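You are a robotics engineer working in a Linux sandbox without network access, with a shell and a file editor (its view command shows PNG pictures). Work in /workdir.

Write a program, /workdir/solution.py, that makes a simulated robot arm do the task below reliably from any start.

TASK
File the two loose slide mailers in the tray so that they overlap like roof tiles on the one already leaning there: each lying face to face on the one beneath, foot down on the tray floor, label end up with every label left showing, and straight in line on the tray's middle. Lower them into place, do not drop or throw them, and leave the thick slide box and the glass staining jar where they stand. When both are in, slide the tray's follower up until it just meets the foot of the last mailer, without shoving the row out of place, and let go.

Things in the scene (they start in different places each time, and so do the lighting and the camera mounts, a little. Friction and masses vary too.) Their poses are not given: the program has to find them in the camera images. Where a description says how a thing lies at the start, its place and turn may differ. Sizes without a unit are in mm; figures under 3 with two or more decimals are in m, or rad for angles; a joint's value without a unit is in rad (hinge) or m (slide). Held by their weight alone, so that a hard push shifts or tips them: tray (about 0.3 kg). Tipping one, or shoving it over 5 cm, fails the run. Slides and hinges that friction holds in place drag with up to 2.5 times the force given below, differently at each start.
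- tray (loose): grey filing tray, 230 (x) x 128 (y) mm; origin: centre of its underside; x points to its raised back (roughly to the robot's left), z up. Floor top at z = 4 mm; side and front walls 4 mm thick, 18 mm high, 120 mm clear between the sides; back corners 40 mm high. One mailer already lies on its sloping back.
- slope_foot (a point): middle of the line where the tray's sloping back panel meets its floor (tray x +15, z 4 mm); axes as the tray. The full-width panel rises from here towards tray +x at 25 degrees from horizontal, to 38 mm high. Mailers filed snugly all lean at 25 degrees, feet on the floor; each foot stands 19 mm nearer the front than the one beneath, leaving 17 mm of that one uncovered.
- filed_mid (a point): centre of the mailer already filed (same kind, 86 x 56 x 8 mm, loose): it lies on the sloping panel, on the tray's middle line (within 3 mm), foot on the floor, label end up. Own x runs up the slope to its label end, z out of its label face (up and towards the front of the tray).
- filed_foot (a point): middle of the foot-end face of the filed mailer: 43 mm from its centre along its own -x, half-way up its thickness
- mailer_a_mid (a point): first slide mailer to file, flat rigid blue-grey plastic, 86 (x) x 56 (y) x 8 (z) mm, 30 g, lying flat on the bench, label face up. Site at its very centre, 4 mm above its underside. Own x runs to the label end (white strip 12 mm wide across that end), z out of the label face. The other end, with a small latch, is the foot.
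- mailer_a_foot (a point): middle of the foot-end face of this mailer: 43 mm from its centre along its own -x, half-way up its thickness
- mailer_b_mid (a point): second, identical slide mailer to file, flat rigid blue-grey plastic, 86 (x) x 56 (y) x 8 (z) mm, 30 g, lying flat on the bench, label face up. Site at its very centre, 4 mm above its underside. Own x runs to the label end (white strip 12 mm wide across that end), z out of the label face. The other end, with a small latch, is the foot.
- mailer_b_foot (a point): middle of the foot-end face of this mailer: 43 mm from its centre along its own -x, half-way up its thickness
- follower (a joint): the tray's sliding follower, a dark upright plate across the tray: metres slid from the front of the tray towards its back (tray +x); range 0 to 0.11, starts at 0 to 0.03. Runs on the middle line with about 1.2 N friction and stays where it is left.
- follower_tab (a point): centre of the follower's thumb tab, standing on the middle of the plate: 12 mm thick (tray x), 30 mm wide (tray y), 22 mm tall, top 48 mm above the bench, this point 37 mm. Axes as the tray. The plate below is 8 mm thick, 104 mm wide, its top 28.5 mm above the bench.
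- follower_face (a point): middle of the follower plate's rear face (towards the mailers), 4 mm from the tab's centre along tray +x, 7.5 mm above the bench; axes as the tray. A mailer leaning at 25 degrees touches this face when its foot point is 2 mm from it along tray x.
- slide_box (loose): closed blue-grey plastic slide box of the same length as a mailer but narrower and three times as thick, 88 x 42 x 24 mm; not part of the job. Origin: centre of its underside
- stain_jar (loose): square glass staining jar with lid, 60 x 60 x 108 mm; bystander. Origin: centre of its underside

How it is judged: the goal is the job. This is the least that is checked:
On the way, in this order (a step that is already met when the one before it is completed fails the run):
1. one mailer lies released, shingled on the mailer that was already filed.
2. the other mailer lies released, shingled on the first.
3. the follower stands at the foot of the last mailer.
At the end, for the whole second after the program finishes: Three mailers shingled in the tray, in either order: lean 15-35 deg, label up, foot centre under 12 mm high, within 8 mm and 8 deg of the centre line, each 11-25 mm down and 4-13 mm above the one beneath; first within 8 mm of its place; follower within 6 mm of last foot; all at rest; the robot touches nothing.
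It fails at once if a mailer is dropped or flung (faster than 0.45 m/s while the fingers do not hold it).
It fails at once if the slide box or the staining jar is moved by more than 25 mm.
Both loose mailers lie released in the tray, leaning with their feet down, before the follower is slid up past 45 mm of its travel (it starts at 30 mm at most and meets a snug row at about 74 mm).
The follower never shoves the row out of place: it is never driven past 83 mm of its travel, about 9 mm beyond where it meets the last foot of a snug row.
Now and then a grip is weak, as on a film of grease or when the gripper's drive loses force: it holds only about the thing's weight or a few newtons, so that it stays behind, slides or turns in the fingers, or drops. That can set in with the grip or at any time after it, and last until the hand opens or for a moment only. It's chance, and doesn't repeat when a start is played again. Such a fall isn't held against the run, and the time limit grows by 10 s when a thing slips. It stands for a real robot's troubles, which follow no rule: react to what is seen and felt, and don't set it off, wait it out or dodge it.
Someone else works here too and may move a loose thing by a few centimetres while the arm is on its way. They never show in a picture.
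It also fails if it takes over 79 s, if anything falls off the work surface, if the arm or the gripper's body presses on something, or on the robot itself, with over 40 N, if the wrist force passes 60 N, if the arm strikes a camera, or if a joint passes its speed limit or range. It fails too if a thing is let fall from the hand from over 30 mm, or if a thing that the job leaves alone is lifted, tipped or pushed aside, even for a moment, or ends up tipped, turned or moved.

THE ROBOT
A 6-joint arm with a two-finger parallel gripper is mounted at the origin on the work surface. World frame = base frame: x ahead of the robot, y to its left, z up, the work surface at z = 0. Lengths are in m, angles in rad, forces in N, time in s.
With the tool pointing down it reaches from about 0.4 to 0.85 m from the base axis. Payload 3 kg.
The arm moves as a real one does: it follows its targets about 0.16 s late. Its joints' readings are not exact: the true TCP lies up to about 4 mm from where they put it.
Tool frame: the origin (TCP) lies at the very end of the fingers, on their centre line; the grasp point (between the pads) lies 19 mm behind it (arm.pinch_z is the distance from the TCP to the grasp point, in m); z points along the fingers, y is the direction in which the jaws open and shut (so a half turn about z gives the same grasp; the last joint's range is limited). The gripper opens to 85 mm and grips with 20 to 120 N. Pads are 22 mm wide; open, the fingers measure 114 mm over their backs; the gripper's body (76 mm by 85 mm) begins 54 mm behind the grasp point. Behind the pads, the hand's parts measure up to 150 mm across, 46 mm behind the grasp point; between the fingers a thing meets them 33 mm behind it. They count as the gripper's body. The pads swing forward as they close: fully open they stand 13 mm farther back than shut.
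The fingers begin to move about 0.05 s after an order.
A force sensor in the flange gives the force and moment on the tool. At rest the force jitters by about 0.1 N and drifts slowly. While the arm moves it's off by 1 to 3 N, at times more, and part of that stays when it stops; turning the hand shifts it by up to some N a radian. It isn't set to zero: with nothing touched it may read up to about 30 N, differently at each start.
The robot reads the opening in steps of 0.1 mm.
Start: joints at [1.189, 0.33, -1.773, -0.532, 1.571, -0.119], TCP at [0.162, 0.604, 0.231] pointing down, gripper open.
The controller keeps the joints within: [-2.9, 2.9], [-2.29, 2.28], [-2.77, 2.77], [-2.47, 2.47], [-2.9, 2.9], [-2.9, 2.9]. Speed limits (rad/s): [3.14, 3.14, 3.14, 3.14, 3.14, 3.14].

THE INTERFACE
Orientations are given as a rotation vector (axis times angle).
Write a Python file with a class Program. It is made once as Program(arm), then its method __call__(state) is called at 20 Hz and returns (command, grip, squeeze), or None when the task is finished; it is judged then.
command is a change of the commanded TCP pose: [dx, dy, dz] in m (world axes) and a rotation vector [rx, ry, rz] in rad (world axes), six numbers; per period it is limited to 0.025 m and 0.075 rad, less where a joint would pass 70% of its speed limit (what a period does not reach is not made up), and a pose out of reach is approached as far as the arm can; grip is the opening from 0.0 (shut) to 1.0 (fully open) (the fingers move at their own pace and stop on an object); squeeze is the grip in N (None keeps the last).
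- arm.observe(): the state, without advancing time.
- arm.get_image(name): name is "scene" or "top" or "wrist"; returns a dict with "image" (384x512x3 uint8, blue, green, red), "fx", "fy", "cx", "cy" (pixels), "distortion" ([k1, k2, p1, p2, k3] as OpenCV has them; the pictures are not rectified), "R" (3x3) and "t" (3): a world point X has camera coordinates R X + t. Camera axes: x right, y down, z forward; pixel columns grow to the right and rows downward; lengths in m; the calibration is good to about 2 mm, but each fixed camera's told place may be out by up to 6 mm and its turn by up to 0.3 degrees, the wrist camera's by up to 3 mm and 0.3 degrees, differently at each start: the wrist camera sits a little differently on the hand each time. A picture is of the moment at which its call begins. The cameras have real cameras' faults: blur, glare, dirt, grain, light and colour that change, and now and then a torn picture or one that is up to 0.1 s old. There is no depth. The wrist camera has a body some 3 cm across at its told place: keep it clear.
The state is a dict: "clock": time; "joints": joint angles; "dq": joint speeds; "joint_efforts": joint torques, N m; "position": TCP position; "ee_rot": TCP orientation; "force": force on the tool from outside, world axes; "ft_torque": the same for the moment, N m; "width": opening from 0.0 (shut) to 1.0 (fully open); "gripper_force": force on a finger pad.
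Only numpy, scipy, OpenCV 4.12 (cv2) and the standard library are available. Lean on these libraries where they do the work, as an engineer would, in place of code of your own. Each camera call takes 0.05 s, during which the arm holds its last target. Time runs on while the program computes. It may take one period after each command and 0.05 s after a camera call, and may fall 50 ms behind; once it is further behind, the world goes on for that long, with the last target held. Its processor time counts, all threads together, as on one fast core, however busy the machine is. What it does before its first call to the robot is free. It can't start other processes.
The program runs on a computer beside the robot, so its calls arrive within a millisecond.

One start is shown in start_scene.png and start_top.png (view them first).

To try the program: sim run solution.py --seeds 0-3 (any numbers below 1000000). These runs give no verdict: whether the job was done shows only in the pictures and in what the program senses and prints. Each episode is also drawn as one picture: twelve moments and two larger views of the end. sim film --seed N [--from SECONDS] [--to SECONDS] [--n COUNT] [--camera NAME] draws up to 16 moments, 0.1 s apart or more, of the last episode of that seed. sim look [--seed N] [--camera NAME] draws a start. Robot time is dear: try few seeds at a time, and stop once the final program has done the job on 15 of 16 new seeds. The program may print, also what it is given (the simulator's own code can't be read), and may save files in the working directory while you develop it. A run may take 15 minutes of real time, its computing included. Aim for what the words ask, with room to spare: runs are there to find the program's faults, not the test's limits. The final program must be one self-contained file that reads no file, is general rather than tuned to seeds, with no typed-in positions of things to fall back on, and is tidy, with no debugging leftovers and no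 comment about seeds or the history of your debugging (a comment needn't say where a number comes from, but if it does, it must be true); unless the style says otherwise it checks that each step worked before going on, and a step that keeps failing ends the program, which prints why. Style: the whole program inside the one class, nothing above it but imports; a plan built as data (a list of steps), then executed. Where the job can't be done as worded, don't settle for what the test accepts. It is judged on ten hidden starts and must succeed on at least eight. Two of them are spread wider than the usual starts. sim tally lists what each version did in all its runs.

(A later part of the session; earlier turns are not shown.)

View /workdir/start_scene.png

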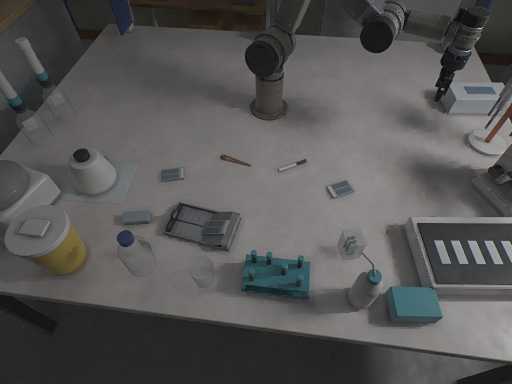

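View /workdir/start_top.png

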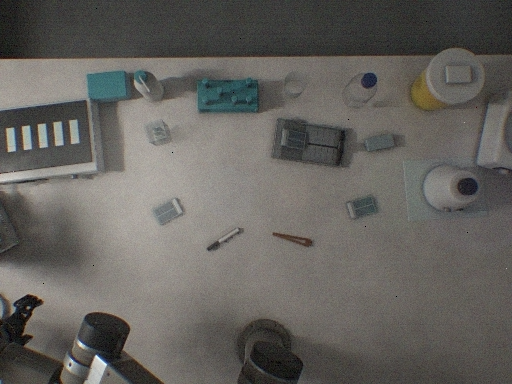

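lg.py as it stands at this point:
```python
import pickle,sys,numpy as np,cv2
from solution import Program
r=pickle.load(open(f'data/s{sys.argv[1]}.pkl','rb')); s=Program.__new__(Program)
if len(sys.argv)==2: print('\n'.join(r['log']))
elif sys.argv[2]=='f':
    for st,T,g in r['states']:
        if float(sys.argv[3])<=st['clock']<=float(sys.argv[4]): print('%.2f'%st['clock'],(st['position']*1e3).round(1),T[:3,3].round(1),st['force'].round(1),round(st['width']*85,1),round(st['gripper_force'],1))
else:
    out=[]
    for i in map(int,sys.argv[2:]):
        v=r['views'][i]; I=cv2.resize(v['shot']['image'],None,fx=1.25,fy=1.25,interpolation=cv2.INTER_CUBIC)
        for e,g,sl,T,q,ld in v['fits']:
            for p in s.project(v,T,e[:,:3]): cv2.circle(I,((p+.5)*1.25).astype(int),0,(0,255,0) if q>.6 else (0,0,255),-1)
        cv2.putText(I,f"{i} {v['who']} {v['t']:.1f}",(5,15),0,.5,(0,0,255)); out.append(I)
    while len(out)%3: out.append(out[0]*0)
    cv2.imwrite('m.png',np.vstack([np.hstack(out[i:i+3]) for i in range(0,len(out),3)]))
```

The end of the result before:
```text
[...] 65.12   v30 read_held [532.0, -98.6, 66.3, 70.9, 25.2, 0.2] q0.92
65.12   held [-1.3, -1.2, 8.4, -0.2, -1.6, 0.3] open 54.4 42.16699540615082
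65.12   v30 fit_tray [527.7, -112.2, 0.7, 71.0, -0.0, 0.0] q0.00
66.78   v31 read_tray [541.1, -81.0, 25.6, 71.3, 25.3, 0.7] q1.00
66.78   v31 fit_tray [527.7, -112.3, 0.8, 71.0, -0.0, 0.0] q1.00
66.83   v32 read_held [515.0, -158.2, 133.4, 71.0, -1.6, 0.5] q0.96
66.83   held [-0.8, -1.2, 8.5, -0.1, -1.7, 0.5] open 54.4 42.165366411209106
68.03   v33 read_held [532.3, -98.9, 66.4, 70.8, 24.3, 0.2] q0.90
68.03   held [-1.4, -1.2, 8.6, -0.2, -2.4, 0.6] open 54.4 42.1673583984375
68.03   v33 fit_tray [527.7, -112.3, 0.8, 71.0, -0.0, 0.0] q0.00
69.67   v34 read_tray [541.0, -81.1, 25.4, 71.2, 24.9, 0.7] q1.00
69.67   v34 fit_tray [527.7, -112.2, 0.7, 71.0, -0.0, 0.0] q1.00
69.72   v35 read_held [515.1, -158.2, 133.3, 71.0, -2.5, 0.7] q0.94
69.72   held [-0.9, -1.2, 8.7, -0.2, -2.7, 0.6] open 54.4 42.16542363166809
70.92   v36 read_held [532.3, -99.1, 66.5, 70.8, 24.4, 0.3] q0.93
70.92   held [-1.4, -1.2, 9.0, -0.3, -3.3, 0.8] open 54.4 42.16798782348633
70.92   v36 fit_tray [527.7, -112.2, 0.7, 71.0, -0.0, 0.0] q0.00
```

```bash
cd /workdir; python3 lg.py 0 f 10.2 14.3; echo; python3 lg.py 0 f 21.3 23; echo;  python3 lg.py 0 f 29.7 31.2; python3 lg.py 0 5 7 9 10 15 17
```

View /workdir/m.png

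```text
10.22 [ 532.4 -417.    33.7] [ 532.5 -416.1   32.6] [  3.6   8.4 -13.7] 72.0 0.0
10.32 [ 532.5 -416.5   33.5] [ 532.5 -416.1   32.1] [  3.9   8.1 -13.5] 72.0 0.0
10.38 [ 532.6 -416.3   33.3] [ 532.5 -416.1   30.9] [  3.9   8.1 -13.4] 72.0 0.0
10.43 [ 532.7 -416.2   33. ] [ 532.6 -416.1   28.8] [  4.    8.2 -13.4] 72.0 0.0
10.47 [ 532.7 -416.1   32.2] [ 532.7 -416.1   26.1] [  4.1   8.5 -13.3] 72.0 0.0
10.53 [ 532.7 -415.9   30.7] [ 532.7 -416.1   22.8] [  3.5   8.1 -13.2] 72.0 0.0
10.57 [ 532.6 -415.8   28.6] [ 532.8 -416.1   19.1] [  3.6   8.1 -13. ] 72.0 0.0
10.62 [ 532.4 -415.5   25.8] [ 532.9 -416.    15.3] [  4.1   8.  -13. ] 72.0 0.0
10.68 [ 532.2 -415.2   22.3] [ 533.  -416.    11.4] [  3.9   8.1 -12.9] 72.0 0.0
10.72 [ 531.9 -414.8   18.4] [ 533.1 -416.     7.8] [  4.    8.1 -13. ] 72.0 0.0
10.78 [ 531.5 -414.3   14.3] [ 533.2 -416.     4.5] [  3.1   7.9 -13.1] 72.0 0.0
10.82 [ 531.1 -413.9   10.2] [ 533.2 -416.     1.7] [  3.5   7.5 -13.5] 72.0 0.0
10.88 [ 530.9 -413.5    6.3] [ 5.333e+02 -4.159e+02 -3.000e-01] [  3.1   8.5 -14.2] 72.0 0.0
10.93 [ 531.3 -413.8    3.6] [ 533.3 -415.9   -1.6] [  3.7   8.  -14.5] 72.0 0.0
10.97 [ 531.7 -414.2    1.5] [ 533.3 -415.9   -2. ] [  4.    8.1 -14. ] 72.0 0.0
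11.03 [ 5.321e+02 -4.145e+02 -1.000e-01] [ 533.3 -415.9   -2. ] [  3.9   8.1 -13.8] 72.0 0.0
11.07 [ 532.4 -414.7   -1.1] [ 533.3 -415.9   -2. ] [  3.4   8.4 -14.3] 72.0 0.0
11.12 [ 532.6 -415.    -1.5] [ 533.3 -415.9   -2. ] [  3.4   8.  -14. ] 72.0 0.0
11.18 [ 532.8 -415.1   -1.7] [ 533.3 -415.9   -2. ] [  3.1   8.2 -14.1] 72.0 0.0
11.22 [ 533.  -415.3   -1.7] [ 533.3 -415.9   -2. ] [  3.5   8.3 -14. ] 72.0 0.0
11.28 [ 533.1 -415.4   -1.7] [ 533.3 -415.9   -2.5] [  2.9   8.2 -14.1] 72.0 0.0
11.32 [ 533.2 -415.5   -1.7] [ 533.3 -415.9   -3. ] [  2.9   8.2 -14.1] 72.0 0.0
11.38 [ 533.3 -415.5   -1.9] [ 533.3 -415.9   -3.5] [  3.1   8.  -14. ] 72.0 0.0
11.43 [ 533.3 -415.6   -2.2] [ 533.3 -415.9   -4. ] [  3.4   8.1 -14.3] 72.0 0.0
11.47 [ 533.3 -415.6   -2.6] [ 533.3 -415.9   -4.5] [  3.5   8.4 -14.5] 72.0 0.0
11.53 [ 533.4 -415.6   -3. ] [ 533.3 -415.9   -5. ] [  3.4   8.4 -14. ] 72.0 0.0
11.57 [ 533.3 -415.6   -3.5] [ 533.3 -415.9   -5.5] [  3.7   8.5 -13.8] 72.0 0.0
11.62 [ 533.4 -415.6   -4. ] [ 533.3 -415.9   -6. ] [  3.4   8.5 -13.4] 72.0 0.0
11.68 [ 533.4 -415.7   -4.5] [ 533.3 -415.9   -6.5] [  3.5   8.  -13.6] 72.0 0.0
11.72 [ 533.4 -415.7   -5. ] [ 533.3 -415.9   -7. ] [  4.    8.3 -13.4] 72.0 0.0
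11.78 [ 533.4 -415.6   -5.5] [ 533.3 -415.9   -7.5] [  3.9   8.3 -13.5] 72.0 0.0
11.82 [ 533.4 -415.7   -5.9] [ 533.3 -415.9   -8. ] [  3.9   8.4 -13.6] 72.0 0.0
11.88 [ 533.4 -415.7   -6.5] [ 533.3 -415.9   -8.5] [  3.9   8.2 -13.9] 72.0 0.0
11.93 [ 533.4 -415.7   -6.9] [ 533.3 -415.9   -9. ] [  4.2   8.3 -13.6] 72.0 0.0
11.97 [ 533.4 -415.7   -7.4] [ 533.3 -415.9   -9.5] [  4.2   8.1 -14. ] 72.0 0.0
12.03 [ 533.4 -415.7   -7.9] [ 533.3 -415.9  -10. ] [  3.9   7.9 -14.1] 72.0 0.0
12.07 [ 533.4 -415.7   -8.4] [ 533.3 -415.9  -10.5] [  4.    8.5 -13.9] 72.0 0.0
12.12 [ 533.4 -415.7   -8.9] [ 533.3 -415.9  -11. ] [  4.2   8.2 -13.7] 72.0 0.0
12.18 [ 533.5 -415.8   -9.3] [ 533.3 -415.9  -11.5] [ 0.3 12.3 -4.6] 72.0 4.7
12.22 [ 533.6 -415.9   -9.4] [ 533.5 -415.8   -9.3] [-7.1 19.3  6.8] 72.0 10.3
12.28 [ 533.7 -415.9   -9.4] [ 533.5 -415.8   -9.3] [-8.3 19.3  6.1] 72.0 10.0
12.32 [ 533.7 -415.9   -9.4] [ 533.5 -415.8   -9.3] [-7.8 19.3  5.7] 72.0 9.7
12.38 [ 533.6 -415.9   -9.4] [ 533.5 -415.8   -9.3] [-7.8 19.3  5.5] 72.0 9.7
12.43 [ 533.6 -415.9   -9.4] [ 533.5 -415.8   -9.3] [-7.6 19.3  5.5] 72.0 9.7
12.47 [ 533.7 -415.9   -9.4] [ 533.5 -415.8   -8.8] [-7.8 19.3  5.9] 72.0 9.7
12.53 [ 533.6 -415.9   -9.4] [ 533.4 -415.8   -7.5] [-7.8 19.2  5.7] 72.0 9.7
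12.57 [ 533.6 -415.9   -9.4] [ 533.4 -415.9   -5.9] [-7.7 19.2  5.9] 72.0 9.7
12.62 [ 533.6 -415.9   -9.4] [ 533.3 -415.9   -4.6] [-7.7 19.2  5.8] 72.0 9.7
12.68 [ 533.7 -416.    -9.2] [ 533.3 -415.9   -4.1] [  2.6   8.2 -10.6] 72.0 1.2
12.72 [ 533.9 -416.1   -8.6] [ 533.3 -415.9   -4.1] [  3.5   8.6 -13.9] 72.0 0.0
12.78 [ 533.9 -416.2   -7.8] [ 533.3 -415.9   -4.1] [  3.8   8.9 -14.1] 72.0 0.0
12.82 [ 533.9 -416.2   -6.9] [ 533.3 -415.9   -4.1] [  4.    8.5 -13.9] 72.0 0.0
12.88 [ 534.  -416.3   -5.9] [ 533.3 -415.9   -4.1] [  3.6   8.3 -13.7] 72.0 0.0
12.93 [ 534.2 -416.4   -5. ] [ 533.3 -415.9   -4.1] [  3.9   8.  -13.9] 72.0 0.0
12.97 [ 534.3 -416.5   -4.3] [ 533.3 -415.9   -4.1] [  4.1   8.  -13.7] 72.0 0.0
13.03 [ 534.4 -416.6   -3.8] [ 533.3 -415.9   -4.1] [  4.    7.8 -13.9] 72.0 0.0
13.07 [ 534.4 -416.6   -3.4] [ 533.3 -415.9   -4.1] [  4.3   8.4 -13.9] 72.0 0.0
13.12 [ 534.4 -416.7   -3.1] [ 533.3 -415.9   -4.1] [  3.9   8.3 -13.6] 72.0 0.0
13.22 [ 534.5 -416.8   -2.7] [ 533.3 -415.9   -4.1] [  3.8   8.1 -13.8] 72.0 0.0
13.28 [ 534.5 -416.7   -2.6] [ 533.3 -415.9   -4.1] [  3.8   8.1 -14.3] 66.2 0.0
13.32 [ 534.5 -416.8   -2.5] [ 533.3 -415.9   -4.1] [  4.1   8.8 -14. ] 59.1 0.0
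13.38 [ 534.6 -416.8   -2.1] [ 533.3 -415.9   -4.1] [ 2.1  9.6 -8.5] 54.3 41.0
13.43 [ 534.6 -416.8   -2.1] [ 533.3 -415.9   -4.1] [ 2.3  9.6 -9.6] 54.3 41.4
13.47 [ 534.6 -416.8   -2.1] [ 533.3 -415.9   -4.1] [ 6.5  5.1 -6.4] 54.3 41.8
13.53 [ 534.6 -416.8   -2.1] [ 533.3 -415.9   -4.1] [ 6.7  4.9 -6.4] 54.3 41.7
13.57 [ 534.6 -416.8   -2. ] [ 533.3 -415.9   -3.3] [ 6.7  5.  -6.6] 54.3 41.7
13.62 [ 534.6 -416.8   -2. ] [ 533.3 -415.9   -1.1] [  4.2   7.2 -12.3] 54.3 41.6
13.68 [ 534.2 -416.4   -2. ] [ 533.3 -415.9    2.1] [  4.1   7.9 -13.4] 54.2 41.9
13.72 [ 533.6 -415.9   -1.6] [ 533.3 -415.9    5.9] [  3.5   8.5 -15.2] 54.2 42.1
13.78 [ 5.334e+02 -4.157e+02  2.000e-01] [ 533.3 -415.9    9.8] [  3.7   8.4 -14.4] 54.2 42.1
13.82 [ 533.4 -415.7    3.1] [ 533.3 -415.9   13. ] [  3.1   8.3 -14.8] 54.2 42.1
13.88 [ 533.5 -415.7    6.5] [ 533.3 -415.9   15.2] [  3.2   9.1 -14.3] 54.2 42.1
13.93 [ 533.5 -415.8    9.8] [ 533.3 -415.9   15.9] [  3.2   7.7 -14.1] 54.2 42.1
13.97 [ 533.6 -415.9   12.6] [ 533.3 -415.9   15.9] [  2.8   8.5 -12.8] 54.2 42.1
14.03 [ 533.6 -415.9   14.5] [ 533.3 -415.9   15.9] [  3.6   8.4 -14.3] 54.2 42.1
14.07 [ 533.6 -415.8   15.6] [ 533.3 -415.9   15.9] [  3.8   8.7 -14.1] 54.2 42.1
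14.12 [ 533.5 -415.8   16. ] [ 533.3 -415.9   15.9] [  3.6   8.7 -14.3] 54.2 42.1
14.18 [ 533.5 -415.7   16.3] [ 533.3 -415.9   15.9] [  3.6   8.7 -14.3] 54.2 42.1
14.28 [ 533.4 -415.7   16.4] [ 533.3 -415.9   17.5] [  3.6   8.4 -14.3] 54.2 42.1

21.32 [541.4 -77.2  26.1] [542.1 -77.7  25.3] [  1.5  -2.9 -16.9] 54.2 42.2
21.38 [541.6 -77.3  25.9] [542.1 -77.7  25.3] [  1.5  -2.9 -16.2] 54.2 42.2
21.43 [541.7 -77.3  25.8] [542.1 -77.7  25.3] [  1.9  -2.6 -16.6] 54.2 42.2
21.48 [541.8 -77.3  25.8] [542.1 -77.7  24.8] [  1.5  -2.7 -16.5] 54.2 42.2
21.52 [541.9 -77.4  25.8] [542.1 -77.7  24.3] [  1.6  -2.5 -16.7] 54.2 42.2
21.57 [542.  -77.4  25.6] [542.1 -77.7  23.8] [  1.8  -2.6 -16.8] 54.2 42.2
21.62 [542.  -77.4  25.2] [542.1 -77.7  23.3] [  1.8  -3.  -16.9] 54.2 42.2
21.68 [542.1 -77.4  24.8] [542.1 -77.7  22.8] [  1.7  -2.9 -17.2] 54.2 42.2
21.73 [542.1 -77.5  24.4] [542.1 -77.7  22.3] [  1.8  -3.  -16.7] 54.2 42.2
21.77 [542.1 -77.5  23.9] [542.1 -77.7  21.8] [  2.   -2.6 -16.9] 54.2 42.2
21.82 [542.1 -77.5  23.4] [542.1 -77.7  21.3] [  2.3  -2.9 -16.7] 54.2 42.2
21.88 [542.1 -77.5  22.9] [542.1 -77.7  20.8] [  1.7  -3.3 -16.7] 54.2 42.2
21.93 [542.1 -77.5  22.4] [542.1 -77.7  20.3] [  1.9  -2.9 -16.1] 54.2 42.2
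21.98 [542.1 -77.5  21.9] [542.1 -77.7  19.8] [  1.5  -3.  -16.4] 54.2 42.2
22.02 [542.2 -77.5  21.5] [542.1 -77.7  19.3] [  1.   -2.7 -13.5] 54.2 42.4
22.07 [542.4 -77.5  21.3] [542.2 -77.5  21.5] [-4.3 -3.9 -6.4] 54.2 43.2
22.12 [542.5 -77.6  21.3] [542.2 -77.5  21.5] [-3.4 -4.8 -7.6] 54.2 43.0
22.18 [542.5 -77.6  21.2] [542.2 -77.5  21.5] [-3.6 -4.8 -7.3] 54.2 43.1
22.23 [542.5 -77.6  21.3] [542.2 -77.5  21.5] [-3.5 -4.7 -7.5] 54.2 43.1
22.27 [542.5 -77.6  21.3] [542.2 -77.5  21.5] [-3.5 -4.8 -7.5] 54.2 43.1
22.32 [542.5 -77.6  21.3] [542.2 -77.5  21.5] [-3.5 -4.7 -7.4] 54.2 43.1
22.38 [542.5 -77.6  21.2] [542.2 -77.5  21.5] [  1.6  -2.8 -16. ] 60.1 0.0
22.43 [542.5 -77.5  21.2] [542.2 -77.5  21.5] [  1.7  -2.7 -16.3] 67.0 0.0
22.48 [542.5 -77.5  21.2] [542.2 -77.5  21.5] [  1.9  -2.9 -16.1] 71.8 0.0
22.52 [542.5 -77.6  21.2] [542.2 -77.5  21.5] [  1.6  -2.9 -16.3] 72.0 0.0
22.57 [542.5 -77.6  21.2] [542.2 -77.5  21.5] [  1.5  -2.8 -16.2] 72.0 0.0
22.62 [542.5 -77.5  21.2] [542.2 -77.5  21.5] [  1.8  -3.  -16.2] 72.0 0.0
22.68 [542.5 -77.5  21.2] [542.  -77.9  22.4] [  1.6  -3.2 -16.3] 72.0 0.0
22.73 [542.5 -77.6  21.2] [541.7 -79.   24.9] [  1.8  -3.  -16.4] 72.0 0.0
22.77 [542.3 -77.5  21.7] [541.2 -80.6  28.2] [  1.8  -3.  -16.8] 72.0 0.0
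22.82 [542.3 -77.5  23.3] [540.8 -82.2  31.6] [  1.9  -1.7 -17.1] 72.0 0.0
22.88 [542.3 -78.4  25.8] [540.4 -83.3  34.1] [  2.1  -2.  -17. ] 72.0 0.0
22.93 [542.3 -79.7  28.9] [540.3 -83.7  35. ] [  1.5  -3.1 -16.4] 72.0 0.0
22.98 [542.3 -81.1  31.8] [540.3 -83.7  36.5] [  1.3  -3.5 -16.5] 72.0 0.0

29.73 [ 615.7 -272.6   -4.3] [ 614.7 -272.    -4.1] [ -0.7  -2.6 -14.2] 72.0 0.0
29.77 [ 615.8 -272.6   -3.8] [ 614.7 -272.    -4.1] [ -1.2  -2.3 -13.9] 72.0 0.0
29.82 [ 615.9 -272.7   -3.4] [ 614.7 -272.    -4.1] [ -0.9  -2.2 -13.7] 72.0 0.0
29.88 [ 615.9 -272.7   -3.1] [ 614.7 -272.    -4.1] [ -1.   -2.1 -14. ] 72.0 0.0
29.98 [ 616.  -272.8   -2.7] [ 614.7 -272.    -4.1] [ -1.   -2.2 -13.8] 72.0 0.0
30.02 [ 616.1 -272.8   -2.5] [ 614.7 -272.    -4.1] [ -1.   -2.4 -13.8] 66.2 0.0
30.07 [ 616.  -272.8   -2.5] [ 614.7 -272.    -4.1] [ -0.9  -2.7 -13.8] 59.1 0.0
30.12 [ 616.1 -272.8   -2.1] [ 614.7 -272.    -4.1] [-2.9 -1.8 -8.2] 54.3 41.0
30.18 [ 616.2 -272.9   -2.1] [ 614.7 -272.    -4.1] [-2.5 -1.5 -9.4] 54.3 41.4
30.23 [ 616.1 -272.8   -2.1] [ 614.7 -272.    -4.1] [ 3.  -4.5 -6.3] 54.3 41.8
30.27 [ 616.1 -272.8   -2.1] [ 614.7 -272.    -4.1] [ 3.1 -4.4 -6.1] 54.3 41.7
30.32 [ 616.1 -272.8   -2.1] [ 614.7 -272.    -3.3] [ 3.  -4.5 -6.4] 54.3 41.7
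30.38 [ 615.9 -272.7   -2.2] [ 614.7 -272.    -1.1] [  0.3  -3.  -12.1] 54.2 42.9
30.43 [ 615.5 -272.4   -2.2] [ 614.7 -272.     2.1] [ -0.5  -2.8 -14.4] 54.4 36.3
30.48 [ 614.9 -272.1   -1.6] [ 614.7 -272.     5.9] [ -0.9  -2.8 -14.9] 55.1 17.0
30.52 [ 6.147e+02 -2.720e+02  3.000e-01] [ 614.7 -272.     9.7] [ -0.9  -3.3 -14.5] 55.2 14.5
30.57 [ 614.7 -272.     3.2] [ 614.7 -272.    13. ] [ -0.8  -3.6 -14.6] 55.2 14.2
30.62 [ 614.8 -272.1    6.5] [ 614.7 -272.    15.2] [ -1.6  -3.4 -14.8] 55.2 14.1
30.68 [ 614.8 -272.1    9.8] [ 614.7 -272.    15.9] [ -1.3  -2.9 -13.7] 55.2 14.1
30.73 [ 614.9 -272.2   12.6] [ 614.7 -272.    15.9] [ -1.6  -2.3 -13.9] 55.2 14.1
30.77 [ 614.9 -272.1   14.5] [ 614.7 -272.    15.9] [ -1.1  -2.5 -13.8] 55.2 14.1
30.82 [ 614.9 -272.1   15.6] [ 614.7 -272.    15.9] [ -0.8  -2.8 -13.5] 55.2 14.1
30.88 [ 614.8 -272.    16. ] [ 614.7 -272.    15.9] [ -0.9  -3.  -13.7] 55.2 14.1
30.93 [ 614.7 -272.    16.3] [ 614.7 -272.    15.9] [ -1.1  -3.1 -13.7] 55.2 14.1
31.02 [ 614.7 -272.    16.4] [ 614.7 -272.    17.5] [ -0.9  -3.1 -14.1] 55.2 14.1
31.07 [ 614.6 -271.9   16.5] [ 614.7 -272.    22.2] [ -1.2  -3.2 -14.3] 55.2 14.1
31.12 [ 614.5 -271.9   17.5] [ 614.7 -272.    29.6] [ -0.8  -3.  -14.6] 55.2 14.1
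31.18 [ 614.4 -271.8   20.1] [ 614.7 -272.    39.5] [ -0.8  -2.5 -15.4] 55.2 14.1
```

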